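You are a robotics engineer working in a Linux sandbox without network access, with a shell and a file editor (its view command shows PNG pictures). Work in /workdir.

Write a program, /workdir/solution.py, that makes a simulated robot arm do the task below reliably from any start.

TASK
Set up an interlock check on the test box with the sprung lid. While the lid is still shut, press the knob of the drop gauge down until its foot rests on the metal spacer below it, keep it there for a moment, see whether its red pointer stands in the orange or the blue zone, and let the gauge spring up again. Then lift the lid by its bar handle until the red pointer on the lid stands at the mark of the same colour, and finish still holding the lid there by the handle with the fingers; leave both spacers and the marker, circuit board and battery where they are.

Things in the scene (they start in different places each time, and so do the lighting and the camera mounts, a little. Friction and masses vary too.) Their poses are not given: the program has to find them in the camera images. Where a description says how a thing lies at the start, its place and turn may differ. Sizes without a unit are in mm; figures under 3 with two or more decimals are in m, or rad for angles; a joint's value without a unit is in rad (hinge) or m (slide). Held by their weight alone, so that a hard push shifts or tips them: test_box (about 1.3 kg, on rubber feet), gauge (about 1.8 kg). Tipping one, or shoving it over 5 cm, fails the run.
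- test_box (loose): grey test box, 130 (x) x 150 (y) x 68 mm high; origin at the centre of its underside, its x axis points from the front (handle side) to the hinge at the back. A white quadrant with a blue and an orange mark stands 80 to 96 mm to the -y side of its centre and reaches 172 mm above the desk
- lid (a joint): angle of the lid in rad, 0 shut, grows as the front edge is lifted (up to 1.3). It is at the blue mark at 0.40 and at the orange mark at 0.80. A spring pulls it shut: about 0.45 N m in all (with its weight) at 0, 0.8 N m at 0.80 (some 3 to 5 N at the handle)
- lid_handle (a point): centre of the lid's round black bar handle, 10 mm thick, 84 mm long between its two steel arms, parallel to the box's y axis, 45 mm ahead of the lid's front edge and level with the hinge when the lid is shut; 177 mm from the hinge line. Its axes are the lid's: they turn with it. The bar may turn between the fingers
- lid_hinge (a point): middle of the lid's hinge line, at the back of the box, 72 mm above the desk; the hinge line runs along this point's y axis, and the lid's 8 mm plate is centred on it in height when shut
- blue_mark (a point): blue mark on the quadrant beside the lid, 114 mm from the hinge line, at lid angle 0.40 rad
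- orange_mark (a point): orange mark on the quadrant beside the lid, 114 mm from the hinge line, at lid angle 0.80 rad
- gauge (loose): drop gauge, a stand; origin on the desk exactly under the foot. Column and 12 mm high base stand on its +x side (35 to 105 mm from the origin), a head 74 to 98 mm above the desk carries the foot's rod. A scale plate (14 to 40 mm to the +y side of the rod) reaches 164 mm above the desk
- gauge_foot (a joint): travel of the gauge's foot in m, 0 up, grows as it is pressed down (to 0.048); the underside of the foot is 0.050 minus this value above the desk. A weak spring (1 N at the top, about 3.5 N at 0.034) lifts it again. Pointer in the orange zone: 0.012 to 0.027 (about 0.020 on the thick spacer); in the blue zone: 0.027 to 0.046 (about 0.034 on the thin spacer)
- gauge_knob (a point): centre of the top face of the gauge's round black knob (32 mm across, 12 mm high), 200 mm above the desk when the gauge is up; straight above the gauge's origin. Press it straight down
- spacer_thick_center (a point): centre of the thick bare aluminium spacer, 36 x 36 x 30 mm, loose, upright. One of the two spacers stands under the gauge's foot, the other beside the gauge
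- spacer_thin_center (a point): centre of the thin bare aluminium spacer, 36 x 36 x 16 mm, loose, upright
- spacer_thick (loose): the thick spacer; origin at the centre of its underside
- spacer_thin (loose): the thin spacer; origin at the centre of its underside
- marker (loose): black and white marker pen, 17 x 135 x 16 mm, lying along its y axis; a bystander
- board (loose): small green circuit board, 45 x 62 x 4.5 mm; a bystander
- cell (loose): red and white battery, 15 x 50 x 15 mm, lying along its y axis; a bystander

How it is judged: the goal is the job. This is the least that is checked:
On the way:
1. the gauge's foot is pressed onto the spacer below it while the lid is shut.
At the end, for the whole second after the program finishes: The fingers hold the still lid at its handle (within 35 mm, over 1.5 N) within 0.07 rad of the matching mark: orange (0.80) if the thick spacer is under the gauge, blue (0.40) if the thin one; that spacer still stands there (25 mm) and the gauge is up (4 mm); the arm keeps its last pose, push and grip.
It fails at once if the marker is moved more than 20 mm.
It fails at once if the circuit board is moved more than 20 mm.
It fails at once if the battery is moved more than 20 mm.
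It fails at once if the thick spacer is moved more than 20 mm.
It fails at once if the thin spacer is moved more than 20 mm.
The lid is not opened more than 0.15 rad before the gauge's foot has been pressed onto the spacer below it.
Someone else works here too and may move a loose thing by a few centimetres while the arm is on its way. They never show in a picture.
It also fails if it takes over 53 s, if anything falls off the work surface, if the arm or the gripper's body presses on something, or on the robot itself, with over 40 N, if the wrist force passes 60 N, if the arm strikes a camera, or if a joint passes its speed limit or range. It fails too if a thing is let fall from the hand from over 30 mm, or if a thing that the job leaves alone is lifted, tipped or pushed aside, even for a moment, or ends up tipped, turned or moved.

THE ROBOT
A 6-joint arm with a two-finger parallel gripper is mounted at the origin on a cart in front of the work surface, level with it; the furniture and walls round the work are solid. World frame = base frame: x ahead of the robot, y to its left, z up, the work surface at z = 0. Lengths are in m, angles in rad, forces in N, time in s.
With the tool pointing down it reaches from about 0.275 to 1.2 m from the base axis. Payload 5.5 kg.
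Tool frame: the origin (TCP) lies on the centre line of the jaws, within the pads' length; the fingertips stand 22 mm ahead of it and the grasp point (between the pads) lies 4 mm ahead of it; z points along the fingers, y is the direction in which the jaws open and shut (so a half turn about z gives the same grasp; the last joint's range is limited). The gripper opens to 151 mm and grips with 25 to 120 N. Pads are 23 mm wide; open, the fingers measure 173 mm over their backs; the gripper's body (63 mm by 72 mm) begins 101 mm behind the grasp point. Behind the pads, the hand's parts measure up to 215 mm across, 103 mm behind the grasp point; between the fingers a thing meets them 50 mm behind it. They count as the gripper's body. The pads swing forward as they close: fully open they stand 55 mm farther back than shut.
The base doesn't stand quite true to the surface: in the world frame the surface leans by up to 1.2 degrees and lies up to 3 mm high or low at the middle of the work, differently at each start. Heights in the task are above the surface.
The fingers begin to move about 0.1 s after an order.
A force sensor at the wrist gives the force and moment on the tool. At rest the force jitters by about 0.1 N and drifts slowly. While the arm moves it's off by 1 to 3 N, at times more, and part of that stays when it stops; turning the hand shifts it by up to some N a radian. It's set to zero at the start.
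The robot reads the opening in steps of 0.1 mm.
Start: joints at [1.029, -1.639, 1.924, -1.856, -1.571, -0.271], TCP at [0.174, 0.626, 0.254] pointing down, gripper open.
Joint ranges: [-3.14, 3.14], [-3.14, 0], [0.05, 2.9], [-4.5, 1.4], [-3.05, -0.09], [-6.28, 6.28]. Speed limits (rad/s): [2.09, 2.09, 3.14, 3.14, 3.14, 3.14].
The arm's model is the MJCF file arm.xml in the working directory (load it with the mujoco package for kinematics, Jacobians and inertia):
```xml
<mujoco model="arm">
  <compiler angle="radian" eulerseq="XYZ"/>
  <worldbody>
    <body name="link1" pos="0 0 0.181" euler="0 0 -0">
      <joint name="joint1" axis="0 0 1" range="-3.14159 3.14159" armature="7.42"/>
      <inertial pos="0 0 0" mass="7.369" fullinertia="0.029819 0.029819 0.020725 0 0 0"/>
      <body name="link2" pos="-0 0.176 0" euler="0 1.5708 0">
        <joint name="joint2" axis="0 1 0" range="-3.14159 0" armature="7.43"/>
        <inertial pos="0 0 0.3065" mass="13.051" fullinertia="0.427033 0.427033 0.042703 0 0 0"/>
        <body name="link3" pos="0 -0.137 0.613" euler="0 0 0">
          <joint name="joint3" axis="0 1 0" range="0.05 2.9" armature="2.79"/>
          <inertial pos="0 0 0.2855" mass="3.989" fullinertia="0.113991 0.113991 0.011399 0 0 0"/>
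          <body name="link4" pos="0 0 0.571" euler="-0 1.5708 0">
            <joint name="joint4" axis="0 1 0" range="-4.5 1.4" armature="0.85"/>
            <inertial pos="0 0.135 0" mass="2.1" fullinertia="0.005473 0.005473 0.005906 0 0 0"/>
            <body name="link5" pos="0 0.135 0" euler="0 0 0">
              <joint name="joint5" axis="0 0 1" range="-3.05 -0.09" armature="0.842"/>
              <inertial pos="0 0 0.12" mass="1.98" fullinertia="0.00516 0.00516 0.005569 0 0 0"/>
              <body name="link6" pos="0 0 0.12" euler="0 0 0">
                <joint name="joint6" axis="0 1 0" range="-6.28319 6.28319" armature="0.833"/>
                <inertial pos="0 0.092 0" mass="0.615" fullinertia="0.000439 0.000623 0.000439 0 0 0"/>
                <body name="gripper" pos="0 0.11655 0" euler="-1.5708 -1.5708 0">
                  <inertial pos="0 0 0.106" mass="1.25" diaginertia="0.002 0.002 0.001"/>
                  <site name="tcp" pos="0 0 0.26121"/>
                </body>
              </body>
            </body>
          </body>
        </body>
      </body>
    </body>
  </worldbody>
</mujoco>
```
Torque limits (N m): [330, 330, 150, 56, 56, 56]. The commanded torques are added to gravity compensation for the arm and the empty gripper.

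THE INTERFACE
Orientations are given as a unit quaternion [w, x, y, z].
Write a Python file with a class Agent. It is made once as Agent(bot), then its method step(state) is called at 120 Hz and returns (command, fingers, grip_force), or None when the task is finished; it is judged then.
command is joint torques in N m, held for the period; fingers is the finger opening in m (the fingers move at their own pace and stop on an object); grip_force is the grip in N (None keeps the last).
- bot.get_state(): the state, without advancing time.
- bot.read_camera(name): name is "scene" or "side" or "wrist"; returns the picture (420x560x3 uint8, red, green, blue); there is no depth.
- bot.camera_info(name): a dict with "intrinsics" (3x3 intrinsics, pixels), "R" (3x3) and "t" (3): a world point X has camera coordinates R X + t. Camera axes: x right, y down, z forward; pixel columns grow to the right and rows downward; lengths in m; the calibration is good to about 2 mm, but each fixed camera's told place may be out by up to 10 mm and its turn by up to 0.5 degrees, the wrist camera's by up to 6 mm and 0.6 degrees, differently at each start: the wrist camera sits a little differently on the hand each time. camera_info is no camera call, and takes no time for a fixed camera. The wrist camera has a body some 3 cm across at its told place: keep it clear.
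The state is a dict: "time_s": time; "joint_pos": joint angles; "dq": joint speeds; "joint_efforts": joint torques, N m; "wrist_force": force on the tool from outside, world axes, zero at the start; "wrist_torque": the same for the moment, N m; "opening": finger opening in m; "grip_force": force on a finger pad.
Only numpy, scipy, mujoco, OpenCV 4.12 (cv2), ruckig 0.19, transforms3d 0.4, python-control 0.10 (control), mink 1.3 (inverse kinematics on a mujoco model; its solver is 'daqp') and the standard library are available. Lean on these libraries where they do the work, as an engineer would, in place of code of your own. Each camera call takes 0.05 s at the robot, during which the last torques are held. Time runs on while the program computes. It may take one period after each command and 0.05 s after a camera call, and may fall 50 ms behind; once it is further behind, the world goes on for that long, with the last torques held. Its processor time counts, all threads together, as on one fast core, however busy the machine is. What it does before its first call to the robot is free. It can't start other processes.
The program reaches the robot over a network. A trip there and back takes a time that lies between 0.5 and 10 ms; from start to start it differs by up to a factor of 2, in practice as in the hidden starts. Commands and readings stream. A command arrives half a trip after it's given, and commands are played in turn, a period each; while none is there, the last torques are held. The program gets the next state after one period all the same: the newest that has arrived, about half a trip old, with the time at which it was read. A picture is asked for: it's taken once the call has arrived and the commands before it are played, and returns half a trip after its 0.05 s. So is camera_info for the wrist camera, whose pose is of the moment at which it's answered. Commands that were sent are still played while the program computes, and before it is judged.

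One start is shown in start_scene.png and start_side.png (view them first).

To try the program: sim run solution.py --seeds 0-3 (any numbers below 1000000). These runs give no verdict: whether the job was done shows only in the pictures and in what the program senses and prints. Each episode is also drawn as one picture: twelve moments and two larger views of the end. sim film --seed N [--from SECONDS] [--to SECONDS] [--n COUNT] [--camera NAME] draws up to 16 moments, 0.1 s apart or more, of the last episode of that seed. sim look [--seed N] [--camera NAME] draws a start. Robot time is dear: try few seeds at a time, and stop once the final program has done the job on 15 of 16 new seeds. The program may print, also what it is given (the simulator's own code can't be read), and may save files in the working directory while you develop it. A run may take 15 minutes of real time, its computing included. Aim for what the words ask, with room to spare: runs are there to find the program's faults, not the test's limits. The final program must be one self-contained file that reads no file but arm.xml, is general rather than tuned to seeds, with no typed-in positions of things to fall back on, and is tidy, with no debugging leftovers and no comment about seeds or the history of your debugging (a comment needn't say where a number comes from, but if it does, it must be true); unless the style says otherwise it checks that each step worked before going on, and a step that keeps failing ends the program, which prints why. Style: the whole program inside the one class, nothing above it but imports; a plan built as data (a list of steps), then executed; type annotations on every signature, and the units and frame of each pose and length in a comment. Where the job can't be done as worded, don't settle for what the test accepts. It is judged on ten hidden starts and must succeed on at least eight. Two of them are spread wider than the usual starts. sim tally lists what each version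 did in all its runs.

View /workdir/start_scene.png

View /workdir/start_side.png

```bash
cd /workdir; ls -la; cat arm.xml; sim --help; sim run --help; sim look --help; sim film --help; nproc
```

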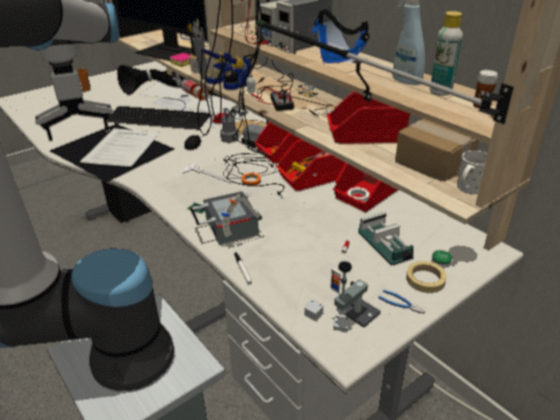

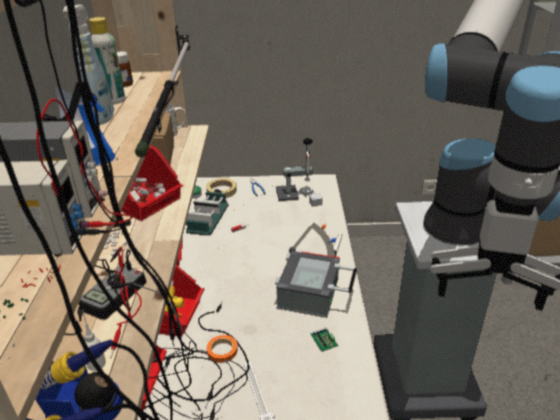

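```text
total 752
drwxr-xr-x  3 agent agent   4096 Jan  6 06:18 .
drwxr-xr-x 23 root  root    4096 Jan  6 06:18 ..
-rw-r--r--  1 agent agent   1917 Jan  1  1970 arm.xml
drwxr-xr-x  2 agent agent   4096 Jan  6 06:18 pics
-rw-r--r--  1 agent agent 365523 Jan  1  1970 start_scene.png
-rw-r--r--  1 agent agent 384838 Jan  1  1970 start_side.png
<mujoco model="arm">
  <compiler angle="radian" eulerseq="XYZ"/>
  <worldbody>
    <body name="link1" pos="0 0 0.181" euler="0 0 -0">
      <joint name="joint1" axis="0 0 1" range="-3.14159 3.14159" armature="7.42"/>
      <inertial pos="0 0 0" mass="7.369" fullinertia="0.029819 0.029819 0.020725 0 0 0"/>
      <body name="link2" pos="-0 0.176 0" euler="0 1.5708 0">
        <joint name="joint2" axis="0 1 0" range="-3.14159 0" armature="7.43"/>
        <inertial pos="0 0 0.3065" mass="13.051" fullinertia="0.427033 0.427033 0.042703 0 0 0"/>
        <body name="link3" pos="0 -0.137 0.613" euler="0 0 0">
          <joint name="joint3" axis="0 1 0" range="0.05 2.9" armature="2.79"/>
          <inertial pos="0 0 0.2855" mass="3.989" fullinertia="0.113991 0.113991 0.011399 0 0 0"/>
          <body name="link4" pos="0 0 0.571" euler="-0 1.5708 0">
            <joint name="joint4" axis="0 1 0" range="-4.5 1.4" armature="0.85"/>
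            <inertial pos="0 0.135 0" mass="2.1" fullinertia="0.005473 0.005473 0.005906 0 0 0"/>
            <body name="link5" pos="0 0.135 0" euler="0 0 0">
              <joint name="joint5" axis="0 0 1" range="-3.05 -0.09" armature="0.842"/>
              <inertial pos="0 0 0.12" mass="1.98" fullinertia="0.00516 0.00516 0.005569 0 0 0"/>
              <body name="link6" pos="0 0 0.12" euler="0 0 0">
                <joint name="joint6" axis="0 1 0" range="-6.28319 6.28319" armature="0.833"/>
                <inertial pos="0 0.092 0" mass="0.615" fullinertia="0.000439 0.000623 0.000439 0 0 0"/>
                <body name="gripper" pos="0 0.11655 0" euler="-1.5708 -1.5708 0">
                  <inertial pos="0 0 0.106" mass="1.25" diaginertia="0.002 0.002 0.001"/>
                  <site name="tcp" pos="0 0 0.26121"/>
                </body>
              </body>
            </body>
          </body>
        </body>
      </body>
    </body>
  </worldbody>
</mujoco>usage: sim [-h] {run,look,film,tally} ...

positional arguments:
  {run,look,film,tally}

options:
  -h, --help            show this help message and exit
usage: sim run [-h] [--seeds SEEDS] [--film] program

positional arguments:
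  program

options:
  -h, --help     show this help message and exit
  --seeds SEEDS
  --film
usage: sim look [-h] [--seed SEED] [--camera CAMERA]

options:
  -h, --help       show this help message and exit
  --seed SEED
  --camera CAMERA
usage: sim film [-h] [--seed SEED] [--from START] [--to STOP] [--n N]
                [--camera CAMERA]

options:
  -h, --help       show this help message and exit
  --seed SEED
  --from START
  --to STOP
  --n N
  --camera CAMERA
4
```

```bash
cd /workdir; for s in 0 1 2 3 4 5; do sim look --seed $s; done; sim look --seed 0 --camera wrist; ls -la pics; sim tally
```

```text
picture: /workdir/pics/look_1.png
picture: /workdir/pics/look_2.png
picture: /workdir/pics/look_3.png
picture: /workdir/pics/look_4.png
picture: /workdir/pics/look_5.png
picture: /workdir/pics/look_6.png
picture: /workdir/pics/look_7.png
total 2440
drwxr-xr-x 2 agent agent   4096 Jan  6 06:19 .
drwxr-xr-x 3 agent agent   4096 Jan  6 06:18 ..
-rw-r--r-- 1 agent agent 351960 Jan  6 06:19 look_1.png
-rw-r--r-- 1 agent agent 360864 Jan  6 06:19 look_2.png
-rw-r--r-- 1 agent agent 362022 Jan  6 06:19 look_3.png
-rw-r--r-- 1 agent agent 363977 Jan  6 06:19 look_4.png
-rw-r--r-- 1 agent agent 358981 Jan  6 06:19 look_5.png
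-rw-r--r-- 1 agent agent 370771 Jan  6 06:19 look_6.png
-rw-r--r-- 1 agent agent 307454 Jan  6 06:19 look_7.png
no runs yet
```

```bash
cd /workdir; python -c "
import cv2,numpy as np
im=[cv2.imread(f'pics/look_{i}.png') for i in range(1,8)]
print([i.shape for i in im])
cv2.imwrite('m.png',np.vstack([np.hstack(im[:3]),np.hstack(im[3:6])]))
"
```

View /workdir/m.png

View /workdir/pics/look_7.png

```text
[(420, 560, 3), (420, 560, 3), (420, 560, 3), (420, 560, 3), (420, 560, 3), (420, 560, 3), (420, 560, 3)]
```

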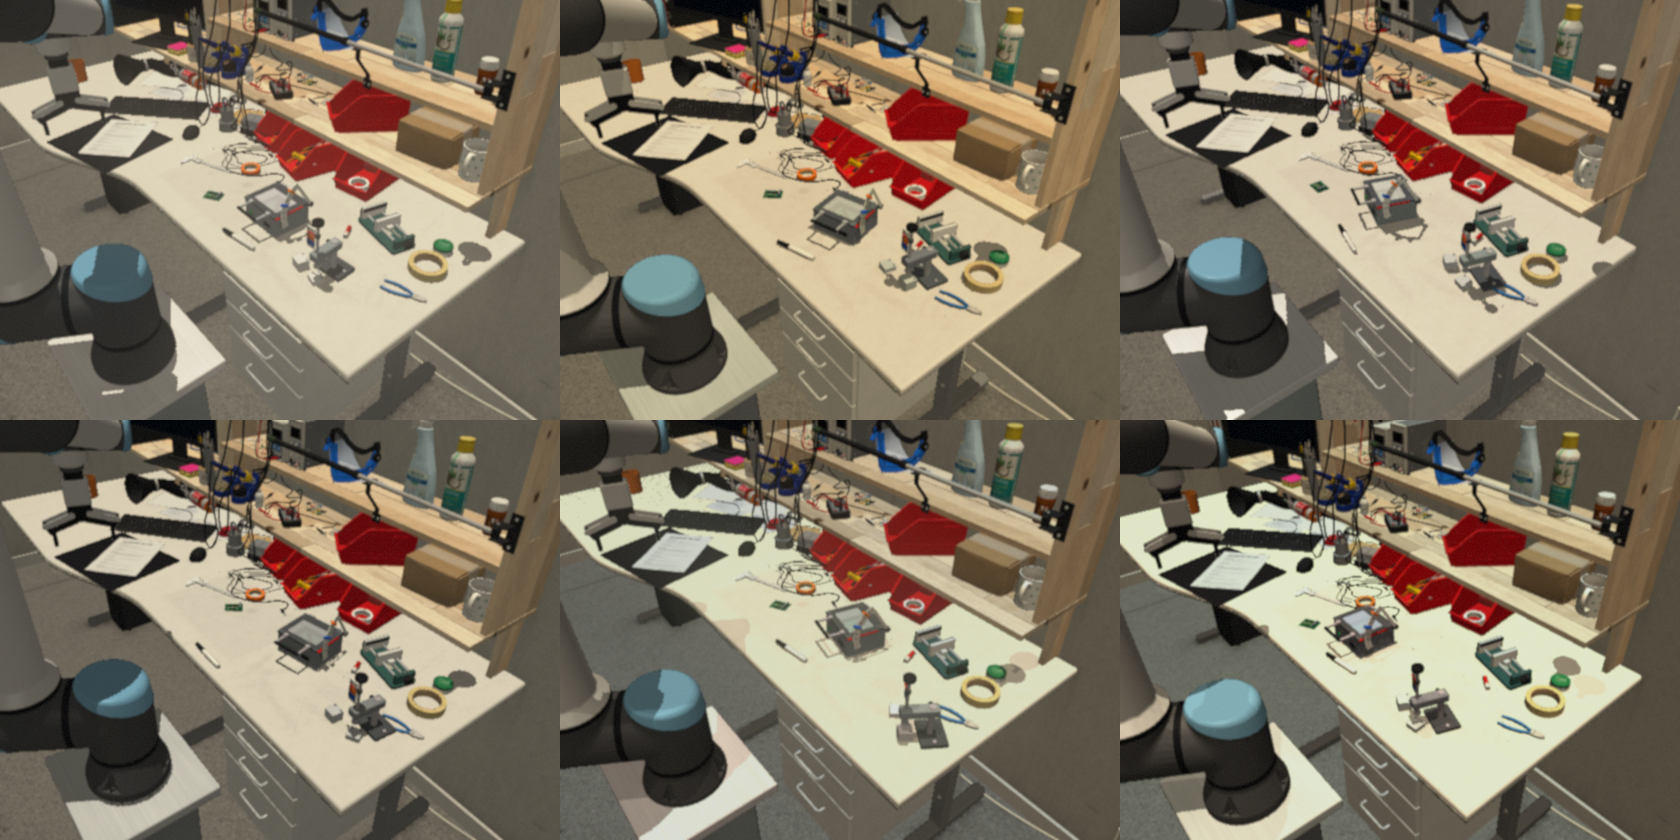

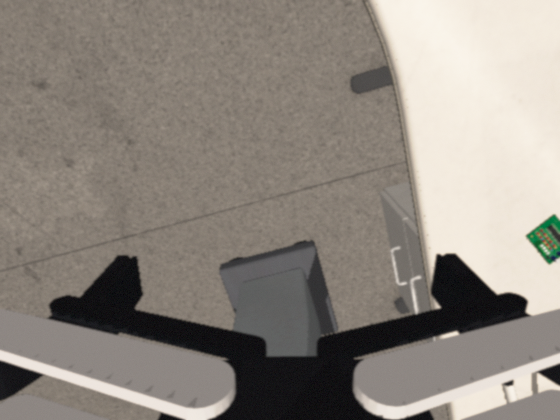

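```bash
cd /workdir; mkdir -p dev; cat > dev/probe.py <<'E'
import numpy as np, mujoco, cv2
class Agent:
    def __init__(s,bot):
        np.set_printoptions(precision=4,suppress=True)
        m=mujoco.MjModel.from_xml_path('arm.xml');d=mujoco.MjData(m)
        st=bot.get_state();print(st)
        d.qpos[:]=st['joint_pos'];mujoco.mj_forward(m,d)
        p=d.site_xpos[0];Rt=d.site_xmat[0].reshape(3,3);print(p,Rt)
        for c in ['scene','side','wrist']:
            i=bot.camera_info(c);R=np.array(i['R']);t=np.array(i['t'])
            print(c,np.array(i['intrinsics']),R,-R.T@t,sep='\n')
        print('in tool',Rt.T@(-R.T@t-p),Rt.T@R.T)
    def step(s,st): return None
E
sim run dev/probe.py --seeds 0
```

```text
seed 0: ran (1.3 s)
  peaks (forces smoothed over 0.04 s; joint_speed as a share of its limit): {'wrist_N': 0.03, 'joint_speed': 0.0}
  printed:
    {'time_s': 0.0, 'joint_pos': array([ 1.029 , -1.6383,  1.9252, -1.856 , -1.5708, -0.271 ]), 'dq': array([ 0.0006, -0.0004, -0.0012, -0.0005, -0.001 , -0.    ]), 'joint_efforts': array([  0.0908, -41.1492, -47.0207,  -4.5331,  -0.0273,   0.0153]), 'wrist_force': array([0., 0., 0.]), 'wrist_torque': array([-0.0001, -0.0008,  0.0005]), 'grip_force': 0.0, 'opening': 0.150855}
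    [0.1736 0.6258 0.2531] [[ 0.2675  0.9636 -0.0008]
     [ 0.9636 -0.2675 -0.0014]
     [-0.0016 -0.0004 -1.    ]]
    scene
    [[515.4657   0.     279.4177]
     [  0.     515.4657 205.2136]
     [  0.       0.       1.    ]]
    [[ 0.7746 -0.6313 -0.0378]
     [-0.3818 -0.4191 -0.8238]
     [ 0.5042  0.6525 -0.5657]]
    [-0.217  -0.8556  0.9556]
    side
    [[514.4235   0.     284.437 ]
     [  0.     514.4235 214.2085]
     [  0.       0.       1.    ]]
    [[-0.9999  0.0108 -0.0075]
     [ 0.0121  0.5398 -0.8417]
     [-0.005  -0.8417 -0.5399]]
    [0.5218 1.2788 0.9001]
    wrist
    [[365.8631   0.     281.8213]
     [  0.     365.8631 209.4998]
     [  0.       0.       1.    ]]
    [[ 0.9636 -0.2675  0.0011]
     [-0.2519 -0.9061  0.3399]
     [-0.09   -0.3277 -0.9405]]
    [0.1985 0.7154 0.454 ]
    in tool [ 0.0927 -0.     -0.201 ] [[-0.     -0.941  -0.3384]
     [ 1.     -0.0005  0.0014]
     [-0.0015 -0.3384  0.941 ]]
1 run
```

```bash
cd /workdir; cat > dev/bp.py <<'E'
import numpy as np
np.set_printoptions(precision=3,suppress=True)
K=np.array([[515.4657,0,279.4177],[0,515.4657,205.2136],[0,0,1]]);R=np.array([[ 0.7746,-0.6313,-0.0378],[-0.3818,-0.4191,-0.8238],[ 0.5042,0.6525,-0.5657]]);c=np.array([-0.217,-0.8556,0.9556])
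def bp(u,v,z):
    d=R.T@np.linalg.solve(K,[u,v,1]);return c+d*(z-c[2])/d[2]
for n,a in dict(corner=(347,378,0),corner2=(524,240,0),edge=(150,200,0),box=(275,200,.07),knob=(318,222,.2),vise=(388,235,0),tape=(427,266,0),bin=(362,203,0),bin2=(300,185,0),post=(492,232,0),marker=(240,240,0),board=(213,195,0),pliers=(400,292,0)).items(): print(n,bp(*a))
for z in(.15,.2,.25):print('shelf',bp(478,222,z),bp(300,128,z))
for z in(.3,.4,.5,.6):print('shelf2/bar',bp(500,100,z),bp(270,30,z))
E
python dev/bp.py; python -c "
import cv2
a=cv2.imread('start_scene.png')[170:350,170:410];b=cv2.imread('start_side.png')[130:350,220:400]
cv2.imwrite('m.png',cv2.hconcat([cv2.resize(a,(1080,810),interpolation=cv2.INTER_CUBIC),cv2.resize(b,(663,810),interpolation=cv2.INTER_CUBIC)]))"
```

View /workdir/m.png

```text
corner [ 0.322 -0.371  0.   ]
corner2 [ 1.048 -0.37  -0.   ]
edge [0.33  0.566 0.   ]
box [0.58  0.197 0.07 ]
knob [ 0.481 -0.105  0.2  ]
vise [ 0.776 -0.094 -0.   ]
tape [ 0.749 -0.257  0.   ]
bin [ 0.842  0.075 -0.   ]
bin2 [0.766 0.294 0.   ]
post [ 1.014 -0.289  0.   ]
marker [0.431 0.184 0.   ]
board [0.506 0.447 0.   ]
pliers [ 0.615 -0.274  0.   ]
shelf [ 0.832 -0.331  0.15 ] [0.858 0.397 0.15 ]
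shelf [ 0.766 -0.363  0.2  ] [0.791 0.319 0.2  ]
shelf [ 0.701 -0.396  0.25 ] [0.725 0.242 0.25 ]
shelf2/bar [ 1.231 -0.114  0.3  ] [1.209 1.    0.3  ]
shelf2/bar [ 1.01  -0.227  0.4  ] [0.991 0.717 0.4  ]
shelf2/bar [ 0.789 -0.34   0.5  ] [0.774 0.434 0.5  ]
shelf2/bar [ 0.568 -0.453  0.6  ] [0.556 0.151 0.6  ]
```

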